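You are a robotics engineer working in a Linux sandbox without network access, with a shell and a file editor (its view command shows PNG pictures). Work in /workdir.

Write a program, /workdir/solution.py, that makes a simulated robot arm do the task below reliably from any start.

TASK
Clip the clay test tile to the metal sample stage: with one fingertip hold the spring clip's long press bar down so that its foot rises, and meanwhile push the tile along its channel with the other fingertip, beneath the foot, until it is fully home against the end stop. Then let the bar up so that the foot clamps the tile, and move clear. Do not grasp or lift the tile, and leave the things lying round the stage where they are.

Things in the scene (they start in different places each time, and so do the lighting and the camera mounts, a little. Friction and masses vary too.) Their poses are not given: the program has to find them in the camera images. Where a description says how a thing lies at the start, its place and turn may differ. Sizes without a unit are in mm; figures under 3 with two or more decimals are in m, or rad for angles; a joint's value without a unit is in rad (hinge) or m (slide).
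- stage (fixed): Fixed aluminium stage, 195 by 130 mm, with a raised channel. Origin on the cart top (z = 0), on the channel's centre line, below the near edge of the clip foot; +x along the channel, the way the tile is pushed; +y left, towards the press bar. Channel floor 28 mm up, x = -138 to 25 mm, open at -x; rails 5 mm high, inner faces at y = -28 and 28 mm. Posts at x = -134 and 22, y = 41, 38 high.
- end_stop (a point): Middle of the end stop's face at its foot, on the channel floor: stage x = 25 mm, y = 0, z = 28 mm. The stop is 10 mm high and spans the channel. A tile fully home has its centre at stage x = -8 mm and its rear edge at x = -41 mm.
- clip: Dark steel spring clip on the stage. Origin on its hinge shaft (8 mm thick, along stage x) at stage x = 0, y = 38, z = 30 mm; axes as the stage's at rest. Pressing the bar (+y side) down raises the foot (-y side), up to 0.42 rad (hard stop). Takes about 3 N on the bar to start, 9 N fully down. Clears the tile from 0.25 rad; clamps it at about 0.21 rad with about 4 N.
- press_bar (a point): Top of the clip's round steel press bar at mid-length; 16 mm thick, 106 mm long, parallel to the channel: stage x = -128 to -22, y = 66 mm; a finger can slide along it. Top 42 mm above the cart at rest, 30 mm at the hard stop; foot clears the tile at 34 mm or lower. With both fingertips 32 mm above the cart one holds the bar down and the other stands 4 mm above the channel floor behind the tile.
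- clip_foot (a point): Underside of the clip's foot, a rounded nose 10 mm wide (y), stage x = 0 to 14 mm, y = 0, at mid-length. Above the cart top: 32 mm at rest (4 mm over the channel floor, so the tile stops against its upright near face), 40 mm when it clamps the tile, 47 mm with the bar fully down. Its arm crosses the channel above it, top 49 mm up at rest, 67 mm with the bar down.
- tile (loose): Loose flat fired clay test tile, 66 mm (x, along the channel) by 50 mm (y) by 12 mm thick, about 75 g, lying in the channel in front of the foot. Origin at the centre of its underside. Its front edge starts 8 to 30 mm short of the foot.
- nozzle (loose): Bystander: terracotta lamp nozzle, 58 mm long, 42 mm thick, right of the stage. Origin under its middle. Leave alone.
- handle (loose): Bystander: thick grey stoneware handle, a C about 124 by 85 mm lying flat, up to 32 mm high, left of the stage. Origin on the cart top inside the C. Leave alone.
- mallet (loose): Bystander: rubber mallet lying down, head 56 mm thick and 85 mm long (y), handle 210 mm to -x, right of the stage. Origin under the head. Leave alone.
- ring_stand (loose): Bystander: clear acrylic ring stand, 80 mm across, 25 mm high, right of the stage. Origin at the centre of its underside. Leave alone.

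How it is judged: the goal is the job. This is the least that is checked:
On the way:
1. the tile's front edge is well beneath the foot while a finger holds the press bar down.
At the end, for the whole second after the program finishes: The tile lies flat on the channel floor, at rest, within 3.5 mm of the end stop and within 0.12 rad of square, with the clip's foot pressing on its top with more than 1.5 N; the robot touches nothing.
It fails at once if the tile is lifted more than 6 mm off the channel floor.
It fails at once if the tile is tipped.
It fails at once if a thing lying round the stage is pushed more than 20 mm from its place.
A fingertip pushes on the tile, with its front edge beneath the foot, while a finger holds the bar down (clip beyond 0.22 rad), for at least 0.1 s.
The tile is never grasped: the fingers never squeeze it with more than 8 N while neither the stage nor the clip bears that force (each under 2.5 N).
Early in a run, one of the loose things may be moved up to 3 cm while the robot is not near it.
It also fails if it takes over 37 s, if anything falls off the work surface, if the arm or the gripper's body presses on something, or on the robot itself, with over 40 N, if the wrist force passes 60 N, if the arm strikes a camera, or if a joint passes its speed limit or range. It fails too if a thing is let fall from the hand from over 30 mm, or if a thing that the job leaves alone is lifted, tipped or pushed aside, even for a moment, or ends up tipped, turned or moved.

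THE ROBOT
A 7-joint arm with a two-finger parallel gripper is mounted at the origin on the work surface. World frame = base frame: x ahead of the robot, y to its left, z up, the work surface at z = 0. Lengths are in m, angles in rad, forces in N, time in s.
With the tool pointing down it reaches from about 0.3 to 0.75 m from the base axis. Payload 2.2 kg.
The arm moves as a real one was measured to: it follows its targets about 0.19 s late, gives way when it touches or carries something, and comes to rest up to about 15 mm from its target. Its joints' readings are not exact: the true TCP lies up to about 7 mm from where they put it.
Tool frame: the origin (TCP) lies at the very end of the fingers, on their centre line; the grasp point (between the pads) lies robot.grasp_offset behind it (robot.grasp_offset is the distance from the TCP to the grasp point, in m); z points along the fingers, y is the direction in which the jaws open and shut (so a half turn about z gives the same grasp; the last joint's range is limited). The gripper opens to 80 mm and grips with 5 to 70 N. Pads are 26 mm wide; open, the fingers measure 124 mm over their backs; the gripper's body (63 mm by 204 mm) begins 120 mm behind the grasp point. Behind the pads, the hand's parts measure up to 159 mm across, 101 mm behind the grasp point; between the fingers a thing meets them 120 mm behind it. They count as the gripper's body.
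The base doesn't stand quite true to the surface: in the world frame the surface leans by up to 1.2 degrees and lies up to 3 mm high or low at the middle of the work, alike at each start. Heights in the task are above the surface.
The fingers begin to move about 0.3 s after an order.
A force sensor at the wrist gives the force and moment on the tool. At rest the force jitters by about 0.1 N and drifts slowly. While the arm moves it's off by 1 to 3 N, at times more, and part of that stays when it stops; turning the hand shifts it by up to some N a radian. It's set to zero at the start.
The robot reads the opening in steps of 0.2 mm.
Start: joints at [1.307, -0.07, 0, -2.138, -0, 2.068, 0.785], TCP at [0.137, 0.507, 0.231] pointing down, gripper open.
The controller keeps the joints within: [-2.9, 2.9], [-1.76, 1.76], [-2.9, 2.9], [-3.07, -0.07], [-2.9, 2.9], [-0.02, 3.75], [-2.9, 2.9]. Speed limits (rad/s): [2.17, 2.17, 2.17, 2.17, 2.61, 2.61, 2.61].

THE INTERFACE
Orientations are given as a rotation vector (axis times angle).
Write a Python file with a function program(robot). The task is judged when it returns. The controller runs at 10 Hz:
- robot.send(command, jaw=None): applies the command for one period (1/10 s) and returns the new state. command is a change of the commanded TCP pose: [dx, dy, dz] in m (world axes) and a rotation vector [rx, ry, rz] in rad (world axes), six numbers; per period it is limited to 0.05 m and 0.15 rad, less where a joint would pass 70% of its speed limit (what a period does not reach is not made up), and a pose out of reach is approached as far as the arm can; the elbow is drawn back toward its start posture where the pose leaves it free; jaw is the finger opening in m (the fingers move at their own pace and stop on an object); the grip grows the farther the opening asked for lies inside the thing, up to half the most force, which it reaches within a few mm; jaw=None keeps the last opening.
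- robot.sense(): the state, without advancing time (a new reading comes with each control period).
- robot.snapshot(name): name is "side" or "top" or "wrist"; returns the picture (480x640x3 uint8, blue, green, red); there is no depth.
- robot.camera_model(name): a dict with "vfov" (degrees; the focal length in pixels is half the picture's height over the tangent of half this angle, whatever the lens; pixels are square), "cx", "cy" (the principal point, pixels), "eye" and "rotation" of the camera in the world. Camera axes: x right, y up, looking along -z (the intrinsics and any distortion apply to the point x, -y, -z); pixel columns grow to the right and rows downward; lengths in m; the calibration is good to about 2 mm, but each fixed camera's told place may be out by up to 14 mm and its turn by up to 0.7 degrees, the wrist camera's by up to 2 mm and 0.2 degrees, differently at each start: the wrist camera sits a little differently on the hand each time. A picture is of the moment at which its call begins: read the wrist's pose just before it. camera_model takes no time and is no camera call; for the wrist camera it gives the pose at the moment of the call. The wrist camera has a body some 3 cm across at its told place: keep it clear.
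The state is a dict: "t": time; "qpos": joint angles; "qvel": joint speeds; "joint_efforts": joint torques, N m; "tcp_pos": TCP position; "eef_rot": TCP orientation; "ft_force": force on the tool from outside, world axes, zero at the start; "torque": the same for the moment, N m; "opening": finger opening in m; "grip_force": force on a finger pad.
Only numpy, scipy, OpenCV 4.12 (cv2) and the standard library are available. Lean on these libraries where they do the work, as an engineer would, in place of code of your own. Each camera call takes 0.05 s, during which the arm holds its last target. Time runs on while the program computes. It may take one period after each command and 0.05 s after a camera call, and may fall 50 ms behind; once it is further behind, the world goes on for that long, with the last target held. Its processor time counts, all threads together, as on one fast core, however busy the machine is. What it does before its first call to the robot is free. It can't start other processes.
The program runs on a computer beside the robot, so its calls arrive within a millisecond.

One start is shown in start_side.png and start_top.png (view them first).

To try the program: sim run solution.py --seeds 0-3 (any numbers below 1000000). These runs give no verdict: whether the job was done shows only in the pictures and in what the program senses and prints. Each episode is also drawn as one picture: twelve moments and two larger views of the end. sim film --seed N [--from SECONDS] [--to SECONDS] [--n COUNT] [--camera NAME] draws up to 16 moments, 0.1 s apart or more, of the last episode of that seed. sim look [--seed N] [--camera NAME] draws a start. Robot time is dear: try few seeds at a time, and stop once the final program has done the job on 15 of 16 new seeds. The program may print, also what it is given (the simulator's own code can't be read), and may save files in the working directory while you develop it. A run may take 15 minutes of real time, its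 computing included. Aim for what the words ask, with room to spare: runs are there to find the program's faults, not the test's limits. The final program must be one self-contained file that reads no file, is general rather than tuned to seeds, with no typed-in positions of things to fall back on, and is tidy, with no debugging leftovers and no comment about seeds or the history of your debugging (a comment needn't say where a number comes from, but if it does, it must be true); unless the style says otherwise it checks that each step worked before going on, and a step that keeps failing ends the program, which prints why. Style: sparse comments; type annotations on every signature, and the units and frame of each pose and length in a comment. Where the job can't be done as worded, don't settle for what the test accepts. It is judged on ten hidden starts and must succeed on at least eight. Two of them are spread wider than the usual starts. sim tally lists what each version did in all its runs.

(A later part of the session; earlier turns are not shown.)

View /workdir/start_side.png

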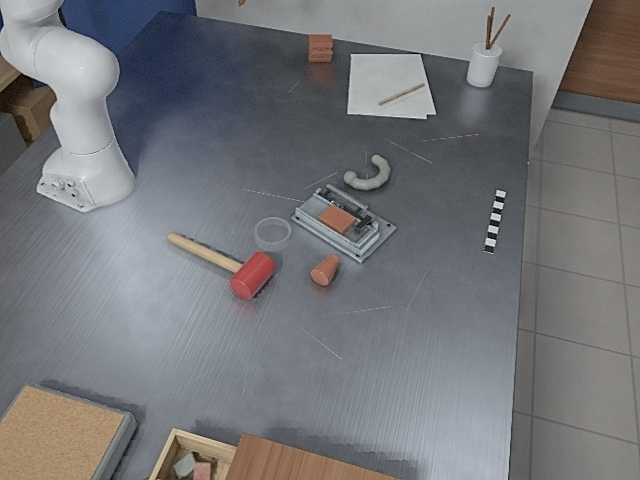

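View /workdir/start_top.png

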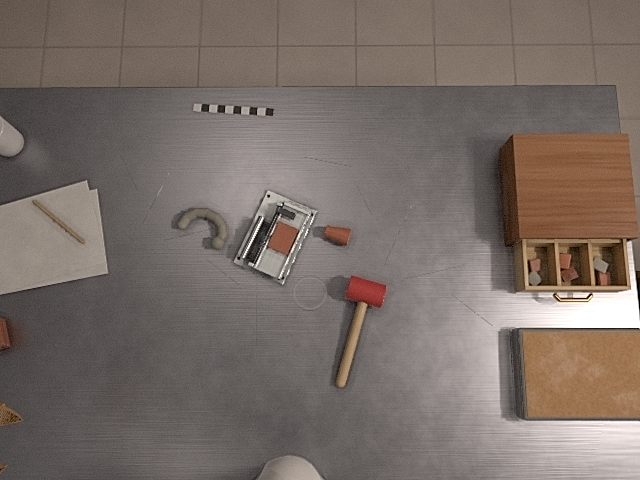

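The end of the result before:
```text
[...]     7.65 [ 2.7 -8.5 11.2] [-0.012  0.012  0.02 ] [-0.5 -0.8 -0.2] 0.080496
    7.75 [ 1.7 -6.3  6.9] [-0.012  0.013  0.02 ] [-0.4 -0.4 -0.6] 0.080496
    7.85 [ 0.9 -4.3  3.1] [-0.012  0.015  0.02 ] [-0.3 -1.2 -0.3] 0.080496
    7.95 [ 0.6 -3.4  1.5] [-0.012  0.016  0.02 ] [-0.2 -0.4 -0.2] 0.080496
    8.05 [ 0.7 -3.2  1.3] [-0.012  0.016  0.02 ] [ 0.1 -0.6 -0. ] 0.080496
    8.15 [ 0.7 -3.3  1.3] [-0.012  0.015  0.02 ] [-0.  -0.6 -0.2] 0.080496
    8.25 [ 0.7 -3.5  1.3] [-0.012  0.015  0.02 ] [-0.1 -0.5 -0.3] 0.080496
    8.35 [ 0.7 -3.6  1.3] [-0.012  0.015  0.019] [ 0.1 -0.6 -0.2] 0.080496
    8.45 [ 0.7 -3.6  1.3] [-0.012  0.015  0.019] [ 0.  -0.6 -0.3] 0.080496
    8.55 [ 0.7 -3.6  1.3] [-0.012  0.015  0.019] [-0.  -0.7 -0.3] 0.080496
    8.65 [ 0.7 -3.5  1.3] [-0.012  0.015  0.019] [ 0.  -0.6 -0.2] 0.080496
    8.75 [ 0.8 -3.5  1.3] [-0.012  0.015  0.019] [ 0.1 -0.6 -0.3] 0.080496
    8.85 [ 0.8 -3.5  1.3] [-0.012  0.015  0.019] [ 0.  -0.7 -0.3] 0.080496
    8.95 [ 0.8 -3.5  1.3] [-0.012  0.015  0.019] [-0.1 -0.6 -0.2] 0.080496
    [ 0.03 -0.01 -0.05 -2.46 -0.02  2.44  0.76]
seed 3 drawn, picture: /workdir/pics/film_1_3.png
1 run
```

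```bash
cd /workdir; python3 -c "
import cv2,numpy as np
I=[cv2.resize(cv2.imread(f'd/w{i}.png'),None,fx=2,fy=2,interpolation=cv2.INTER_CUBIC) for i in range(3)]
for i in range(3): cv2.imwrite(f'd/W{i}.png',I[i])"
```

View /workdir/d/W0.png

View /workdir/d/W2.png

View /workdir/pics/film_1_3.png

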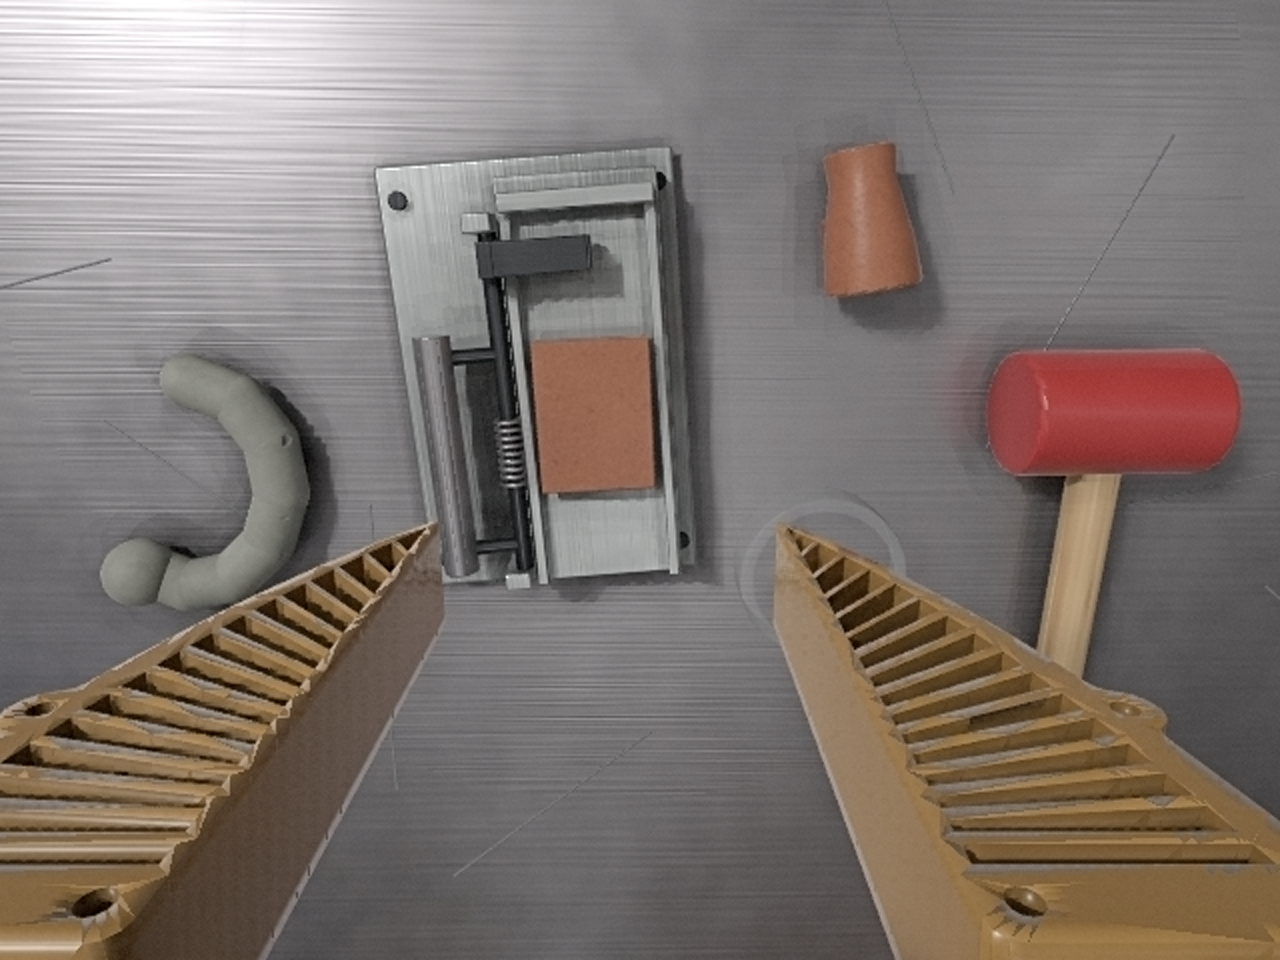

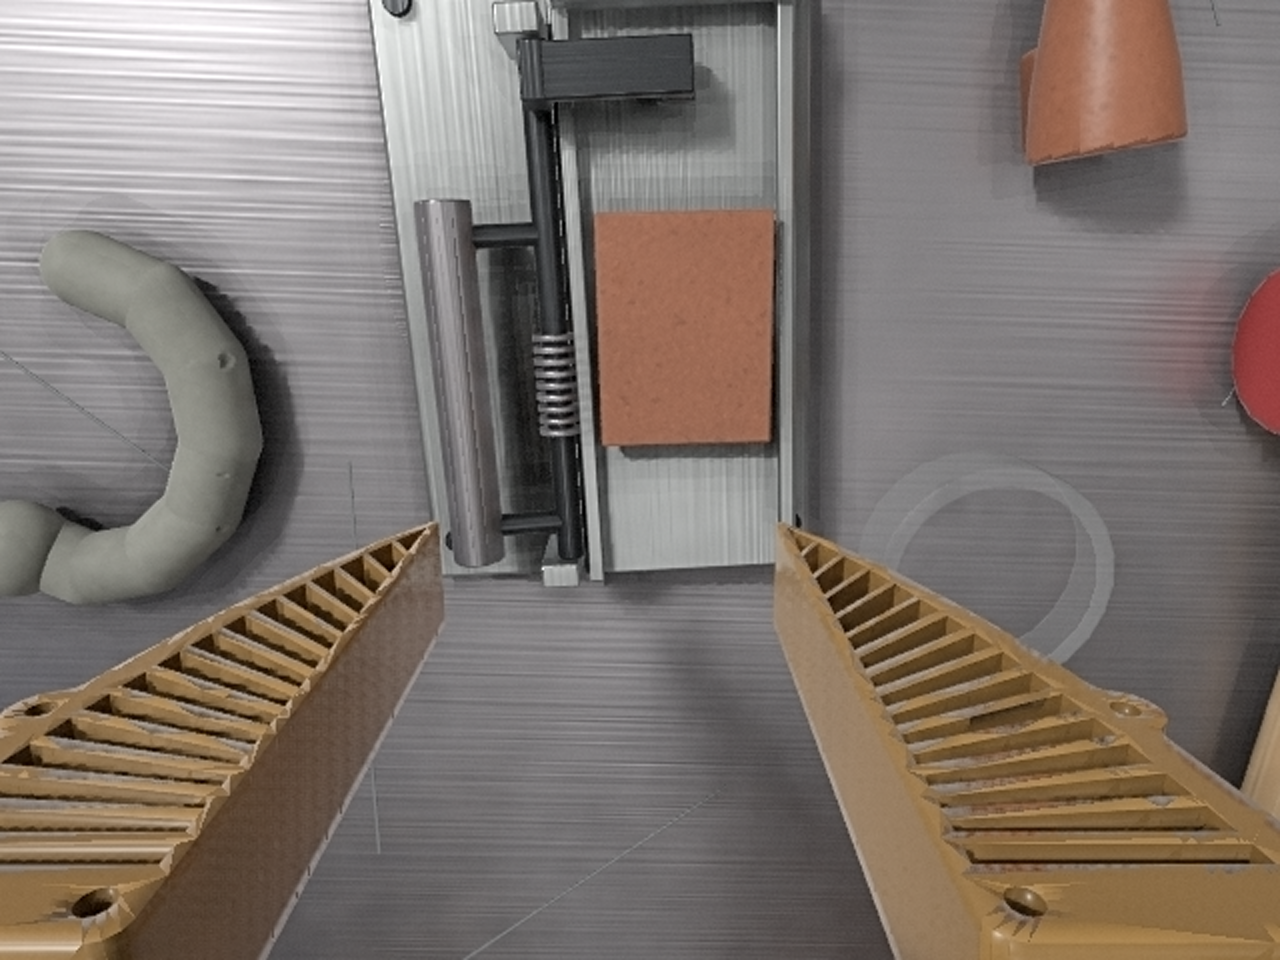

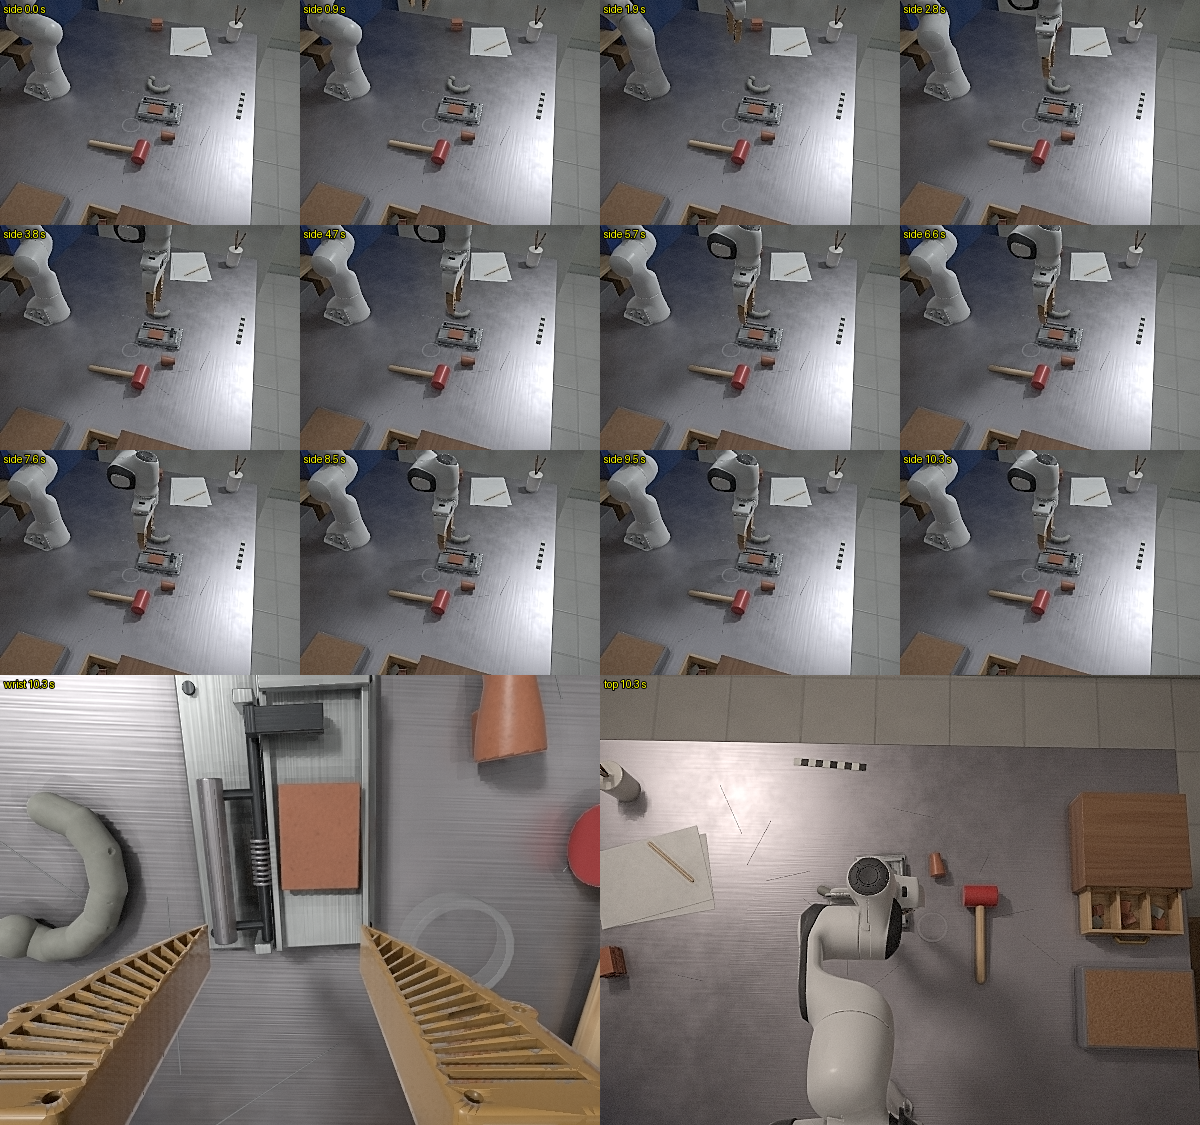

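```bash
cd /workdir; cat > geo.py <<'E'
import pickle,numpy as np,cv2
from scipy.spatial.transform import Rotation as R
D=pickle.load(open('d/probe.pkl','rb'))
for k in ['wrist',0,1,2]:
    c,im,s=D[k]; Rt=R.from_rotvec(s['eef_rot'])
    print(Rt.inv().apply(c['eye']-s['tcp_pos'])*1000,(Rt.inv()*R.from_rotvec(c['rotation'])).as_rotvec(), c['eye'])
print(Rt.as_matrix())
def proj(c,P):
    f=240/np.tan(np.radians(c['vfov'])/2); q=R.from_rotvec(c['rotation']).inv().apply(P-c['eye'])
    return np.c_[c['cx']+f*q[:,0]/-q[:,2],c['cy']-f*q[:,1]/-q[:,2]]
print(2*proj(c,s['tcp_pos']+Rt.apply([[a,b,0] for a in(-.013,.013) for b in(-.04,.04)])))
for i,(x0,x1,y0,y1) in enumerate([(170,370,60,310),(150,400,20,320),(170,420,0,310)]):
    cv2.imwrite(f'd/Z{i}.png',cv2.resize(D[i][1][y0:y1,x0:x1],None,fx=5,fy=5,interpolation=cv2.INTER_CUBIC))
E
python3 geo.py
```

View /workdir/d/Z0.png

View /workdir/d/Z1.png

```text
[  72.83576152    7.75159441 -184.32335366] [2.08893512 2.08721701 0.26340073] [0.16343846 0.57532496 0.41629445]
[  72.8366037     7.74851091 -184.3254516 ] [2.08893977 2.08721576 0.26339401] [ 0.59092521 -0.04660356  0.38420079]
[  72.83581831    7.75012955 -184.32597474] [2.08893389 2.08722366 0.26339818] [ 0.56007956 -0.04733282  0.32059589]
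[  72.8361794     7.74950298 -184.32559824] [2.08893705 2.08722019 0.26339916] [ 0.54642424 -0.01647094  0.27474288]
[[ 0.99972362  0.01933269 -0.01337614]
 [ 0.01917627 -0.99974737 -0.01172443]
 [-0.01359943  0.01146469 -0.9998418 ]]
[[446.10368255 619.38415328]
 [772.46616989 619.66689792]
 [439.6920386  518.29401393]
 [776.93942348 518.58029824]]
```

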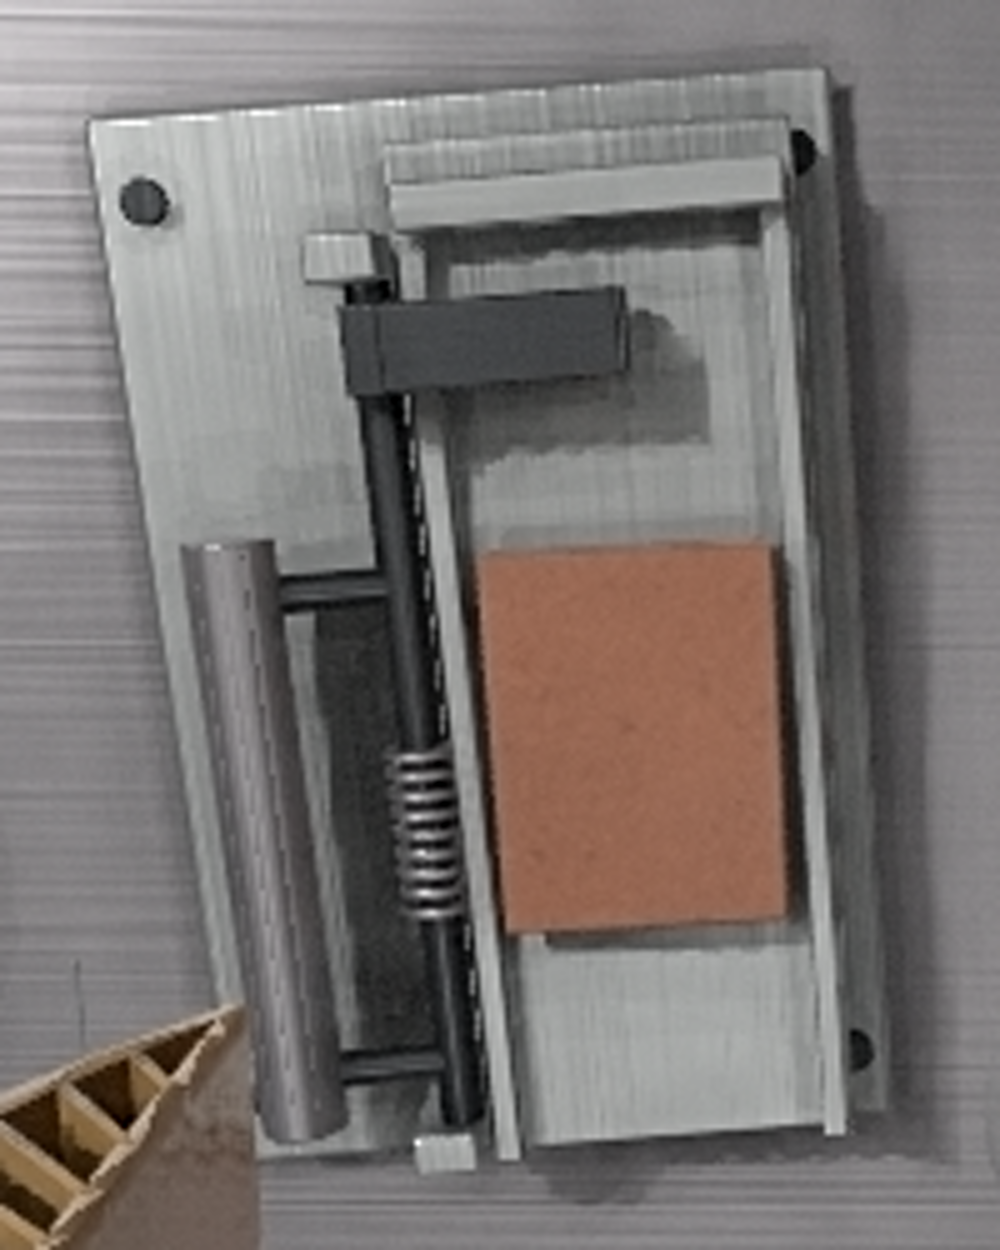

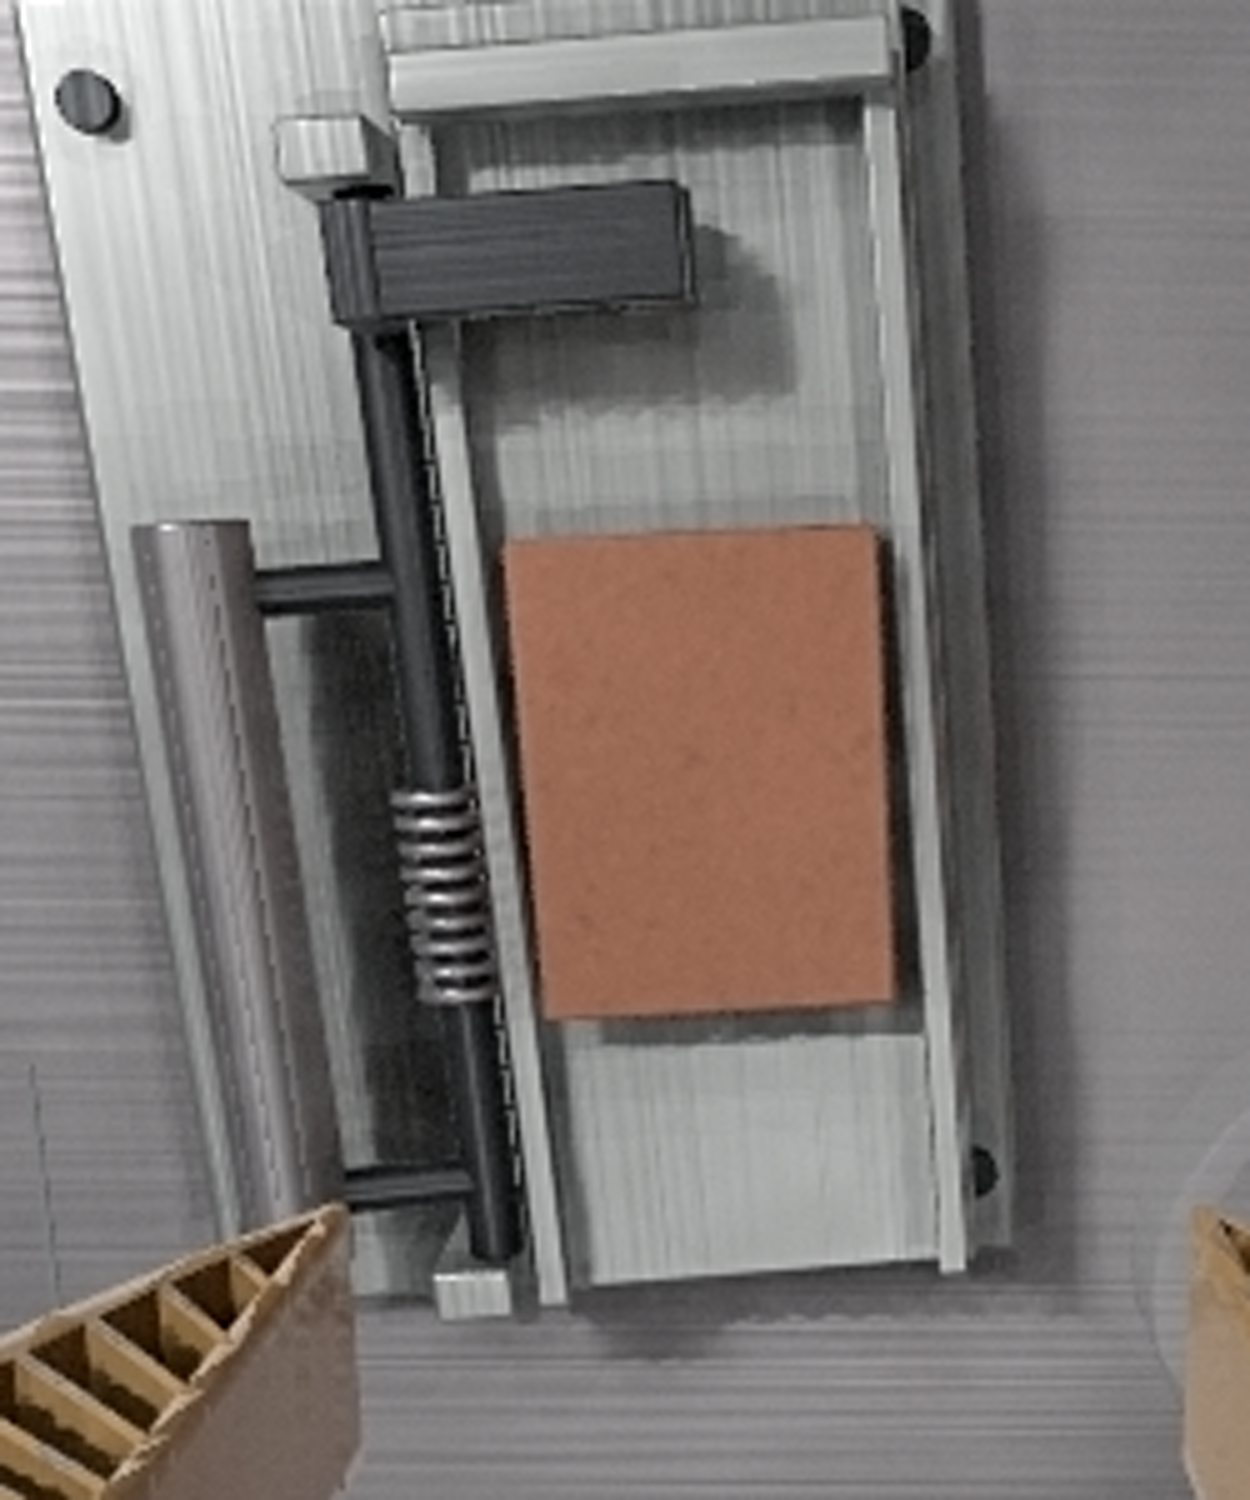

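```bash
cd /workdir; cat > geo2.py <<'E'
import pickle,numpy as np,cv2
from scipy.spatial.transform import Rotation as R
from scipy.optimize import least_squares
np.set_printoptions(precision=1,suppress=True)
D=pickle.load(open('d/probe.pkl','rb'))
def proj(c,P):
    f=240/np.tan(np.radians(c['vfov'])/2); q=R.from_rotvec(c['rotation']).inv().apply(P-c['eye'])
    return np.c_[c['cx']+f*q[:,0]/-q[:,2],c['cy']-f*q[:,1]/-q[:,2]]
off={0:(170,60),1:(150,20)}
K={0:[((-138,28,33),(520,1158)),((-138,-28,33),(826,1135)),((-134,41,38),(445,1153)),((22,41,38),(338,255)),((-22,66,34),(228,546)),((25,-28,33),(762,208))],
1:[((-138,28,33),(567,1303)),((-138,-28,33),(942,1272)),((-134,41,38),(473,1293)),((22,41,38),(320,147)),((-22,66,34),(190,527)),((25,-28,33),(864,98))]}
U={0:dict(plateFL=((90,120),8),plateFR=((826,68),8),screwFL=((143,201),10),stopL=((391,185),38),stopR=((779,155),38),stopLn=((393,228),38),stopRn=((783,198),38),armF=((624,287),49),armN=((628,364),49),armLF=((343,308),49),armLN=((350,394),49),railRo=((846,1134),33),railLo=((497,1160),33),t1=((479,552),40),t2=((773,542),40),t3=((787,918),40),t4=((506,934),40),spk1=((330,590),32),spk2=((390,1064),32),spr1=((425,752),35),spr2=((435,918),35),shaft=((400,560),30),screwRR=((853,1049),10),screwFR=((795,152),10),plateRR=((886,1108),8),floorR=((700,1131),28),bedFL=((386,147),28),bedFR=((786,118),28)),
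1:dict(screwFL=((86,101),10),stopL=((388,57),38),stopR=((885,15),38),stopLn=((392,112),38),stopRn=((889,72),38),armF=((686,182),49),armN=((694,296),49),armLF=((322,203),49),armLN=((334,322),49),railRo=((966,1270),33),railLo=((540,1305),33),t1=((504,542),40),t2=((874,525),40),t3=((895,1000),40),t4=((546,1020),40),spk1=((320,589),32),spk2=((410,1186),32),spr1=((430,790),35),spr2=((455,1002),35),shaft=((415,640),30),screwRR=((975,1170),10),plateRR=((1012,1245),8),floorR=((780,1270),28))}
for i in (0,1):
    c=D[i][0]; px=lambda p:np.array(off[i])+(np.array(p)+.5)/5-.5
    P=np.array([k[0] for k in K[i]])/1000; uv=np.array([px(k[1]) for k in K[i]])
    r=least_squares(lambda x:np.r_[(proj(c,R.from_rotvec(x[3:]).apply(P)+x[:3])-uv).ravel(),x[3:5]*30],[.57,-.04,0,0,0,0])
    x=r.x; print(x*1000,r.fun)
    Rs=R.from_rotvec(x[3:]); e=Rs.inv().apply(c['eye']-x[:3]); f=240/np.tan(np.radians(c['vfov'])/2)
    for n,(p,z) in U[i].items():
        u=px(p); d=(Rs.inv()*R.from_rotvec(c['rotation'])).apply([(u[0]-c['cx'])/f,-(u[1]-c['cy'])/f,-1])
        print(n,(e+d*(z/1000-e[2])/d[2])*1000)
E
python3 geo2.py
```

```text
[584.7 -27.7   1.6   2.9  -6.1  67.1] [ 0.4  0.  -0.2  0.1  0.1  0.2 -0.1  0.6 -0.2 -1.  -0.   0.1  0.1 -0.2]
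plateFL [49.  85.7  8. ]
plateFR [ 48.4 -41.3   8. ]
screwFL [35.  78.1 10. ]
stopL [32.5 31.1 38. ]
stopR [ 32.7 -31.2  38. ]
stopLn [26.  31.6 38. ]
stopRn [ 26.1 -31.3  38. ]
armF [14.  -5.1 49. ]
armN [ 2.2 -4.7 49. ]
armLF [14.  39.2 49. ]
armLN [ 0.8 39.8 49. ]
railRo [-138.1  -31.8   33. ]
railLo [-138.    32.6   33. ]
t1 [-26.4  23.1  40. ]
t2 [-28.4 -25.9  40. ]
t3 [-93.8 -23.7  40. ]
t4 [-92.9  25.5  40. ]
spk1 [-31.7  50.1  32. ]
spk2 [-118.1   50.1   32. ]
spr1 [-60.5  36.7  35. ]
spr2 [-90.4  38.4  35. ]
shaft [-27.7  38.   30. ]
screwRR [-130.1  -35.2   10. ]
screwFR [ 35. -35.  10.]
plateRR [-143.6  -41.     8. ]
floorR [-137.3   -4.9   28. ]
bedFL [39.2 32.7 28. ]
bedFR [ 39.  -33.1  28. ]
[584.4 -27.5   1.4  11.5  -7.8  66.6] [ 0.2 -0.3 -0.6  0.1  0.1  0.6  0.5  0.9 -0.1 -0.5 -0.1 -0.9  0.3 -0.2]
screwFL [35.  77.9 10. ]
stopL [32.3 31.3 38. ]
stopR [ 33.  -31.1  38. ]
stopLn [26.  31.7 38. ]
stopRn [ 26.4 -31.2  38. ]
armF [13.9 -4.9 49. ]
armN [ 0.7 -4.6 49. ]
armLF [14.5 39.7 49. ]
armLN [ 0.8 40.2 49. ]
railRo [-137.9  -32.1   33. ]
railLo [-138.2   32.2   33. ]
t1 [-27.2  23.6  40. ]
t2 [-28.5 -25.4  40. ]
t3 [-93.5 -24.   40. ]
t4 [-92.5  25.4  40. ]
spk1 [-31.7  50.3  32. ]
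spk2 [-118.2   49.4   32. ]
spr1 [-59.7  38.4  35. ]
spr2 [-90.1  38.7  35. ]
shaft [-39.5  38.7  30. ]
screwRR [-130.1  -35.9   10. ]
plateRR [-144.2  -41.4    8. ]
floorR [-137.6   -4.    28. ]
```

```bash
cd /workdir; cat > vis.py <<'E'
"""Clip the clay tile to the stage: one fingertip rides the press bar while the other pushes the tile home."""
from dataclasses import dataclass
from itertools import product
from typing import Any

import cv2
import numpy as np
from scipy.ndimage import map_coordinates
from scipy.optimize import least_squares
from scipy.spatial.transform import Rotation

Array = np.ndarray
MM = 0.001  # m

# Stage frame, m.
TILE_LENGTH, TILE_WIDTH, TILE_TOP = 66 * MM, 50 * MM, 40 * MM
STOP_X = 25 * MM
BAR_Y, BAR_TOP, BAR_DOWN = 66 * MM, 42 * MM, 30 * MM

# Outlines on the stage with the clip at rest (stage frame, mm): start, end, radius of a round part,
# and whether the part, which lies left of the line seen from above, is brighter (1) or darker (-1)
# than its surroundings, or may be either (0).
OUTLINES = [
    ((-136, 28, 33), (-4, 28, 33), 0, 1), ((-4, 32, 33), (-136, 32, 33), 0, 1),        # left rail
    ((-136, -32, 33), (22, -32, 33), 0, 1), ((22, -28, 33), (-136, -28, 33), 0, 1),    # right rail
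    ((25, 26, 38), (25, -26, 38), 0, 1), ((33, -30, 38), (33, 30, 38), 0, 0),          # end stop
    ((-138, 26, 28), (-138, -26, 28), 0, 0),                                           # channel mouth
    ((14, -4, 49), (14, 32, 49), 0, -1), ((0, 32, 49), (0, -4, 49), 0, -1),            # clip arm
    ((1, -5, 49), (13, -5, 49), 0, -1),
    ((-3, 38, 30), (-27, 38, 30), 4, -1),                                              # hinge shaft
    ((-126, 66, 34), (-24, 66, 34), 8, 0), ((-24, 66, 34), (-126, 66, 34), 8, 0),      # press bar
    ((-32, 44, 31), (-32, 56, 33), 3, -1), ((-32, 56, 33), (-32, 44, 31), 3, -1),      # its spokes
    ((-118, 44, 31), (-118, 56, 33), 3, -1), ((-118, 56, 33), (-118, 44, 31), 3, -1),
]
# Spots on the dark clip and on bare aluminium (stage frame, mm).
DARK_SPOTS = [(x, 38, 33) for x in (-122, -112, -102, -52, -42, -32, -22, -12, -4)] + [
    (7, y, 49) for y in (0, 6, 12, 18, 24, 30, 36)]
LIGHT_SPOTS = [(x, y, 8) for x in (-8, 8, 24) for y in (58, 72)] + [
    (x, y, z) for x, z in ((-130, 28), (30, 38)) for y in (-18, -6, 6, 18)] + [(7, -20, 28), (-4, -18, 28)]


class StepFailed(Exception):
    pass


@dataclass
class Pose:
    """A frame's origin (m) and orientation in a parent frame."""
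    pos: Array
    rot: Rotation

    def apply(self, points: Array) -> Array:
        return self.rot.apply(points) + self.pos

    def inv(self) -> "Pose":
        return Pose(-self.rot.inv().apply(self.pos), self.rot.inv())

    def __mul__(self, other: "Pose") -> "Pose":
        return Pose(self.apply(other.pos), self.rot * other.rot)


def shift(x: float = 0.0, y: float = 0.0, z: float = 0.0, yaw: float = 0.0) -> Pose:
    """A translation (m) with a turn about z (rad), in the parent frame."""
    return Pose(np.array([x, y, z]), Rotation.from_rotvec([0, 0, yaw]))


class View:
    """One picture and the pose of its camera (world frame, m)."""

    def __init__(self, robot: Any, name: str) -> None:
        model = robot.camera_model(name)
        self.image = robot.snapshot(name)
        self.camera = Pose(np.array(model["eye"]), Rotation.from_rotvec(model["rotation"]))
        self.focal = self.image.shape[0] / 2 / np.tan(np.radians(model["vfov"]) / 2)
        self.centre = np.array([model["cx"], model["cy"]])
        grey = cv2.cvtColor(self.image, cv2.COLOR_BGR2GRAY).astype(np.float32)
        self.shade = cv2.GaussianBlur(np.log(grey + 20), (0, 0), 0.7)

    def project(self, frame: Pose, points: Array) -> Array:
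        """Pixels of points (m) given in `frame`, a pose in the world."""
        p = (self.camera.inv() * frame).apply(points)
        return self.centre + self.focal * p[:, :2] / p[:, 2:] * [-1, 1]

    def on_plane(self, frame: Pose, pixels: Array, z: float) -> Array:
        """Points (m, in `frame`) at which the pixels' rays meet that frame's plane at height z (m)."""
        camera = frame.inv() * self.camera
        rays = camera.rot.apply(np.c_[(pixels - self.centre) / self.focal * [1, -1], -np.ones(len(pixels))])
        return camera.pos + rays * (z - camera.pos[2]) / rays[:, 2:]

    def shade_at(self, pixels: Array) -> Array:
        return map_coordinates(self.shade, [pixels[..., 1], pixels[..., 0]], order=1, mode="nearest")

    def clay_patches(self, frame: Pose) -> list[Array]:
        """Outlines of the terracotta patches, as x, y (m, in `frame`) at the height of the tile's top."""
        blue, green, red = cv2.split(cv2.GaussianBlur(self.image, (3, 3), 0).astype(np.float32) + 1)
        clay = (red > 1.27 * green) & (red < 2.2 * green) & (green > 1.05 * blue) & (red - green > 1.2 * (green - blue))
        clay = cv2.morphologyEx(clay.astype(np.uint8), cv2.MORPH_OPEN, np.ones((5, 5), np.uint8))
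        contours, _ = cv2.findContours(clay, cv2.RETR_EXTERNAL, cv2.CHAIN_APPROX_NONE)
        return [self.on_plane(frame, c[:, 0].astype(float), TILE_TOP)[:, :2].astype(np.float32)
                for c in contours if len(c) > 40]


def spot_stage(view: View) -> Pose:
    """Rough stage pose (world, m): the placing about a clay patch that best shows a dark clip on light metal."""
    spots = np.array(DARK_SPOTS + LIGHT_SPOTS) * MM
    light = np.arange(len(spots)) >= len(DARK_SPOTS)
    offsets = np.array(list(product(np.arange(33, 96, 3), (-4, 0, 4), (0,)))) * MM  # stage origin from the tile
    points = (offsets[:, None] + spots).reshape(-1, 3)
    best, best_score = None, 0.55
    for patch in view.clay_patches(shift()):
        (x, y), sides, _ = cv2.minAreaRect(patch)
        if not (0.25 < np.hypot(x, y) < 0.85 and 35 * MM < min(sides) and max(sides) < 85 * MM):
            continue
        for yaw in np.radians(np.arange(-180, 180, 3)):
            frame = shift(x, y, 0, yaw)
            shade = view.shade_at(view.project(frame, points)).reshape(len(offsets), -1)
            contrast = shade[:, light].mean(1) - shade[:, ~light].mean(1)
            scores = contrast / 2 / (shade.std(1) + 0.05)
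            if scores.max() > best_score:
                best, best_score = frame * shift(*offsets[scores.argmax()]), scores.max()
    if best is None:
        raise StepFailed("the stage was not found")
    view.score = best_score
    return best


def outline_samples(view: View, stage: Pose) -> tuple[Array, Array, Array]:
    """Points on the outlines (stage frame, m), their inward normals in the picture, and their contrast signs."""
    eye = stage.inv().apply(view.camera.pos)
    points, inner, signs = [], [], []
    for start, end, radius, sign in OUTLINES:
        start, end = np.array(start) * MM, np.array(end) * MM
        line = np.linspace(start, end, int(np.clip(np.linalg.norm(end - start) / (2 * MM), 6, 30)))
        inward = np.cross(eye - line, end - start)
        inward /= np.linalg.norm(inward, axis=1, keepdims=True)
        points.append(line - inward * radius * MM)
        inner.append(points[-1] + inward * MM)
        signs.append(np.full(len(line), sign))
    points, inner, signs = map(np.concatenate, (points, inner, signs))
    pixels = view.project(stage, points)
    normals = view.project(stage, inner) - pixels
    normals /= np.linalg.norm(normals, axis=1, keepdims=True)
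    seen = np.all((pixels > 4) & (pixels < np.array(view.shade.shape[::-1]) - 4), axis=1)
    return points[seen], normals[seen], signs[seen]


def edge_strength(view: View, pixels: Array, normals: Array, signs: Array, reach: float) -> Array:
    step = view.shade_at(pixels + reach * normals) - view.shade_at(pixels - reach * normals)
    return np.where(signs == 0, np.abs(step), signs * step)


def search_stage(view: View, guess: Pose) -> Pose:
    """The stage pose (world, m) near `guess` whose outlines fall on the strongest edges."""
    points, normals, signs = outline_samples(view, guess)
    offsets = np.array(list(product(np.arange(-9, 9.1, 1.5), np.arange(-7, 7.1, 1), (0,)))) * MM
    pivot = shift(-60 * MM)
    best, best_score = guess, -np.inf
    for yaw in np.arange(-0.1, 0.101, 0.02):
        frame = guess * pivot * shift(yaw=yaw) * pivot.inv()
        pixels = view.project(frame, (offsets[:, None] + points).reshape(-1, 3)).reshape(len(offsets), -1, 2)
        scores = np.tanh(edge_strength(view, pixels, normals, signs, 1.5) / 0.3).mean(1)
        if scores.max() > best_score:
            best, best_score = frame * shift(*offsets[scores.argmax()]), scores.max()
    return best


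def fit_stage(view: View, stage: Pose) -> Pose:
    """Refine the stage pose (world, m) by drawing its outlines onto the nearest edges."""
    for span in (4.0, 3.0, 2.0, 2.0):  # pixels
        points, normals, signs = outline_samples(view, stage)
        steps = np.arange(-span, span + 0.1, 0.25)
        trials = view.project(stage, points) + steps[:, None, None] * normals
        strength = edge_strength(view, trials, normals, signs, 0.8)
        peak = strength.argmax(0)
        found = (strength.max(0) > 0.05) & (peak > 0) & (peak < len(steps) - 1)
        edges = trials[peak, np.arange(len(points))]

        def residuals(x: Array) -> Array:
            pixels = view.project(Pose(x[:3], Rotation.from_rotvec(x[3:])), points)
            lean = Rotation.from_rotvec(x[3:]).apply([0, 0, 1])[:2]
            return np.r_[((pixels - edges) * normals).sum(1)[found], np.repeat(lean / 0.06, 30)]

        fit = least_squares(residuals, np.r_[stage.pos, stage.rot.as_rotvec()], loss="soft_l1", f_scale=0.4,
                            x_scale=[1, 1, 1, 10, 10, 10], max_nfev=8)
        stage = Pose(fit.x[:3], Rotation.from_rotvec(fit.x[3:]))
    matched = np.sum(np.abs(fit.fun[:found.sum()]) < 1.0) / len(points)
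    view.matched = matched
    view.dbg = (view.project(stage, points), edges, found)
    if matched < 0.5:
        raise StepFailed(f"only {matched:.0%} of the stage's outline matches the picture")
    return stage


def find_tile(view: View, stage: Pose) -> Pose:
    """Pose of the tile's centre (stage frame, m; z is left at 0)."""
    for patch in view.clay_patches(stage):
        (x, y), sides, angle = cv2.minAreaRect(patch)
        if (abs(y) < 20 * MM and -0.13 < x < 0.02
                and np.allclose(sorted(sides), [TILE_WIDTH, TILE_LENGTH], atol=6 * MM)):
            view.sides = sides
            return shift(x, y, 0, np.radians((angle + 45) % 90 - 45))
    raise StepFailed("the tile was not found in the channel")
E
cat > tv.py <<'E'
import pickle,time
from vis import *
np.set_printoptions(precision=1,suppress=True)
class Fake:
    def __init__(s,c,im): s.c,s.im=c,im
    def camera_model(s,n): return s.c
    def snapshot(s,n): return s.im
def show(p): return f"{p.pos*1000} {p.rot.as_rotvec()*1000}"
def overlay(v,k=3):
    im=cv2.resize(v.image,None,fx=k,fy=k,interpolation=cv2.INTER_CUBIC); p,e,f=v.dbg
    for a,b,c in zip(p,e,f):
        cv2.circle(im,tuple(np.round((a+.5)*k-.5).astype(int)),1,(0,255,0) if c and np.linalg.norm(a-b)<1 else (0,0,255),-1)
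    return im
if __name__=='__main__':
    D=pickle.load(open('d/probe.pkl','rb'))
    ims=[cv2.imread(f'pics/look_{i}.png') for i in range(1,7)]+[cv2.imread('start_top.png'),D['top'][1]]
    for im in ims:
        v=View(Fake(D['top'][0],im),''); t=time.time(); st=spot_stage(v); print(show(st),v.score,time.time()-t)
    O=[]
    for i in range(3):
        v=View(Fake(*D[i][:2]),''); t=time.time()
        g=spot_stage(v); print('spot',show(g),v.score,time.time()-t)
        g=search_stage(v,g); print('search',show(g),time.time()-t)
        g=fit_stage(v,g); print('fit',show(g),v.matched,time.time()-t)
        print('tile',show(find_tile(v,g)),v.sides)
        O.append(overlay(v)[:960,500:1250])
    cv2.imwrite('m.png',np.hstack(O))
E
python3 tv.py
```

View /workdir/m.png

```text
[609.8  91.    0. ] [  0.    0.  471.2] 0.8446033 0.12037253379821777
[582.2  -2.5   0. ] [   0.     0.  -366.5] 0.8805936 0.11820149421691895
[583.3 -32.    0. ] [  0.    0.  104.7] 0.8689442 0.12546348571777344
[659.6  92.6   0. ] [   0.     0.  -523.6] 0.87931335 0.09773826599121094
[578.2 196.    0. ] [   0.     0.  -209.4] 0.89502484 0.1146383285522461
[516.1  51.7   0. ] [   0.     0.  -104.7] 0.8645461 0.10026836395263672
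[579.8   0.8   0. ] [   0.     0.  -471.2] 0.8673855 0.18783020973205566
[583.3 -32.    0. ] [  0.    0.  104.7] 0.8689442 0.1215522289276123
spot [583.7 -28.7   0. ] [ 0.   0.  52.4] 0.8771768 0.08526778221130371
search [583.7 -28.7   0. ] [ 0.   0.  52.4] 0.2342987060546875
fit [584.8 -27.3   1.4] [10.8 -6.9 66.1] 0.85 0.27178120613098145
tile [-60.8  -0.2   0. ] [  0.   0. -16.] (0.05277884006500244, 0.06593973934650421)
spot [583.3 -28.8   0. ] [ 0.   0.  52.4] 0.87410617 0.08392858505249023
search [584.8 -27.5   0. ] [ 0.   0.  72.4] 0.24420690536499023
fit [584.5 -27.1   0.4] [18.5  2.3 67.7] 0.7705882352941177 0.28749895095825195
tile [-61.3  -0.    0. ] [  0.   0. -21.] (0.05273786932229996, 0.06577476114034653)
spot [571.2 -30.2   0. ] [  0.    0.  -52.4] 0.73972285 0.09481334686279297
search [570.  -29.3   0. ] [ 0.   0.  47.6] 0.259631872177124
fit [571.6 -28.4   2. ] [ -3.9 -12.6  68.6] 0.6058823529411764 0.3071167469024658
tile [-48.  -0.   0.] [  0.    0.  -24.8] (0.05253231152892113, 0.06566576659679413)
```

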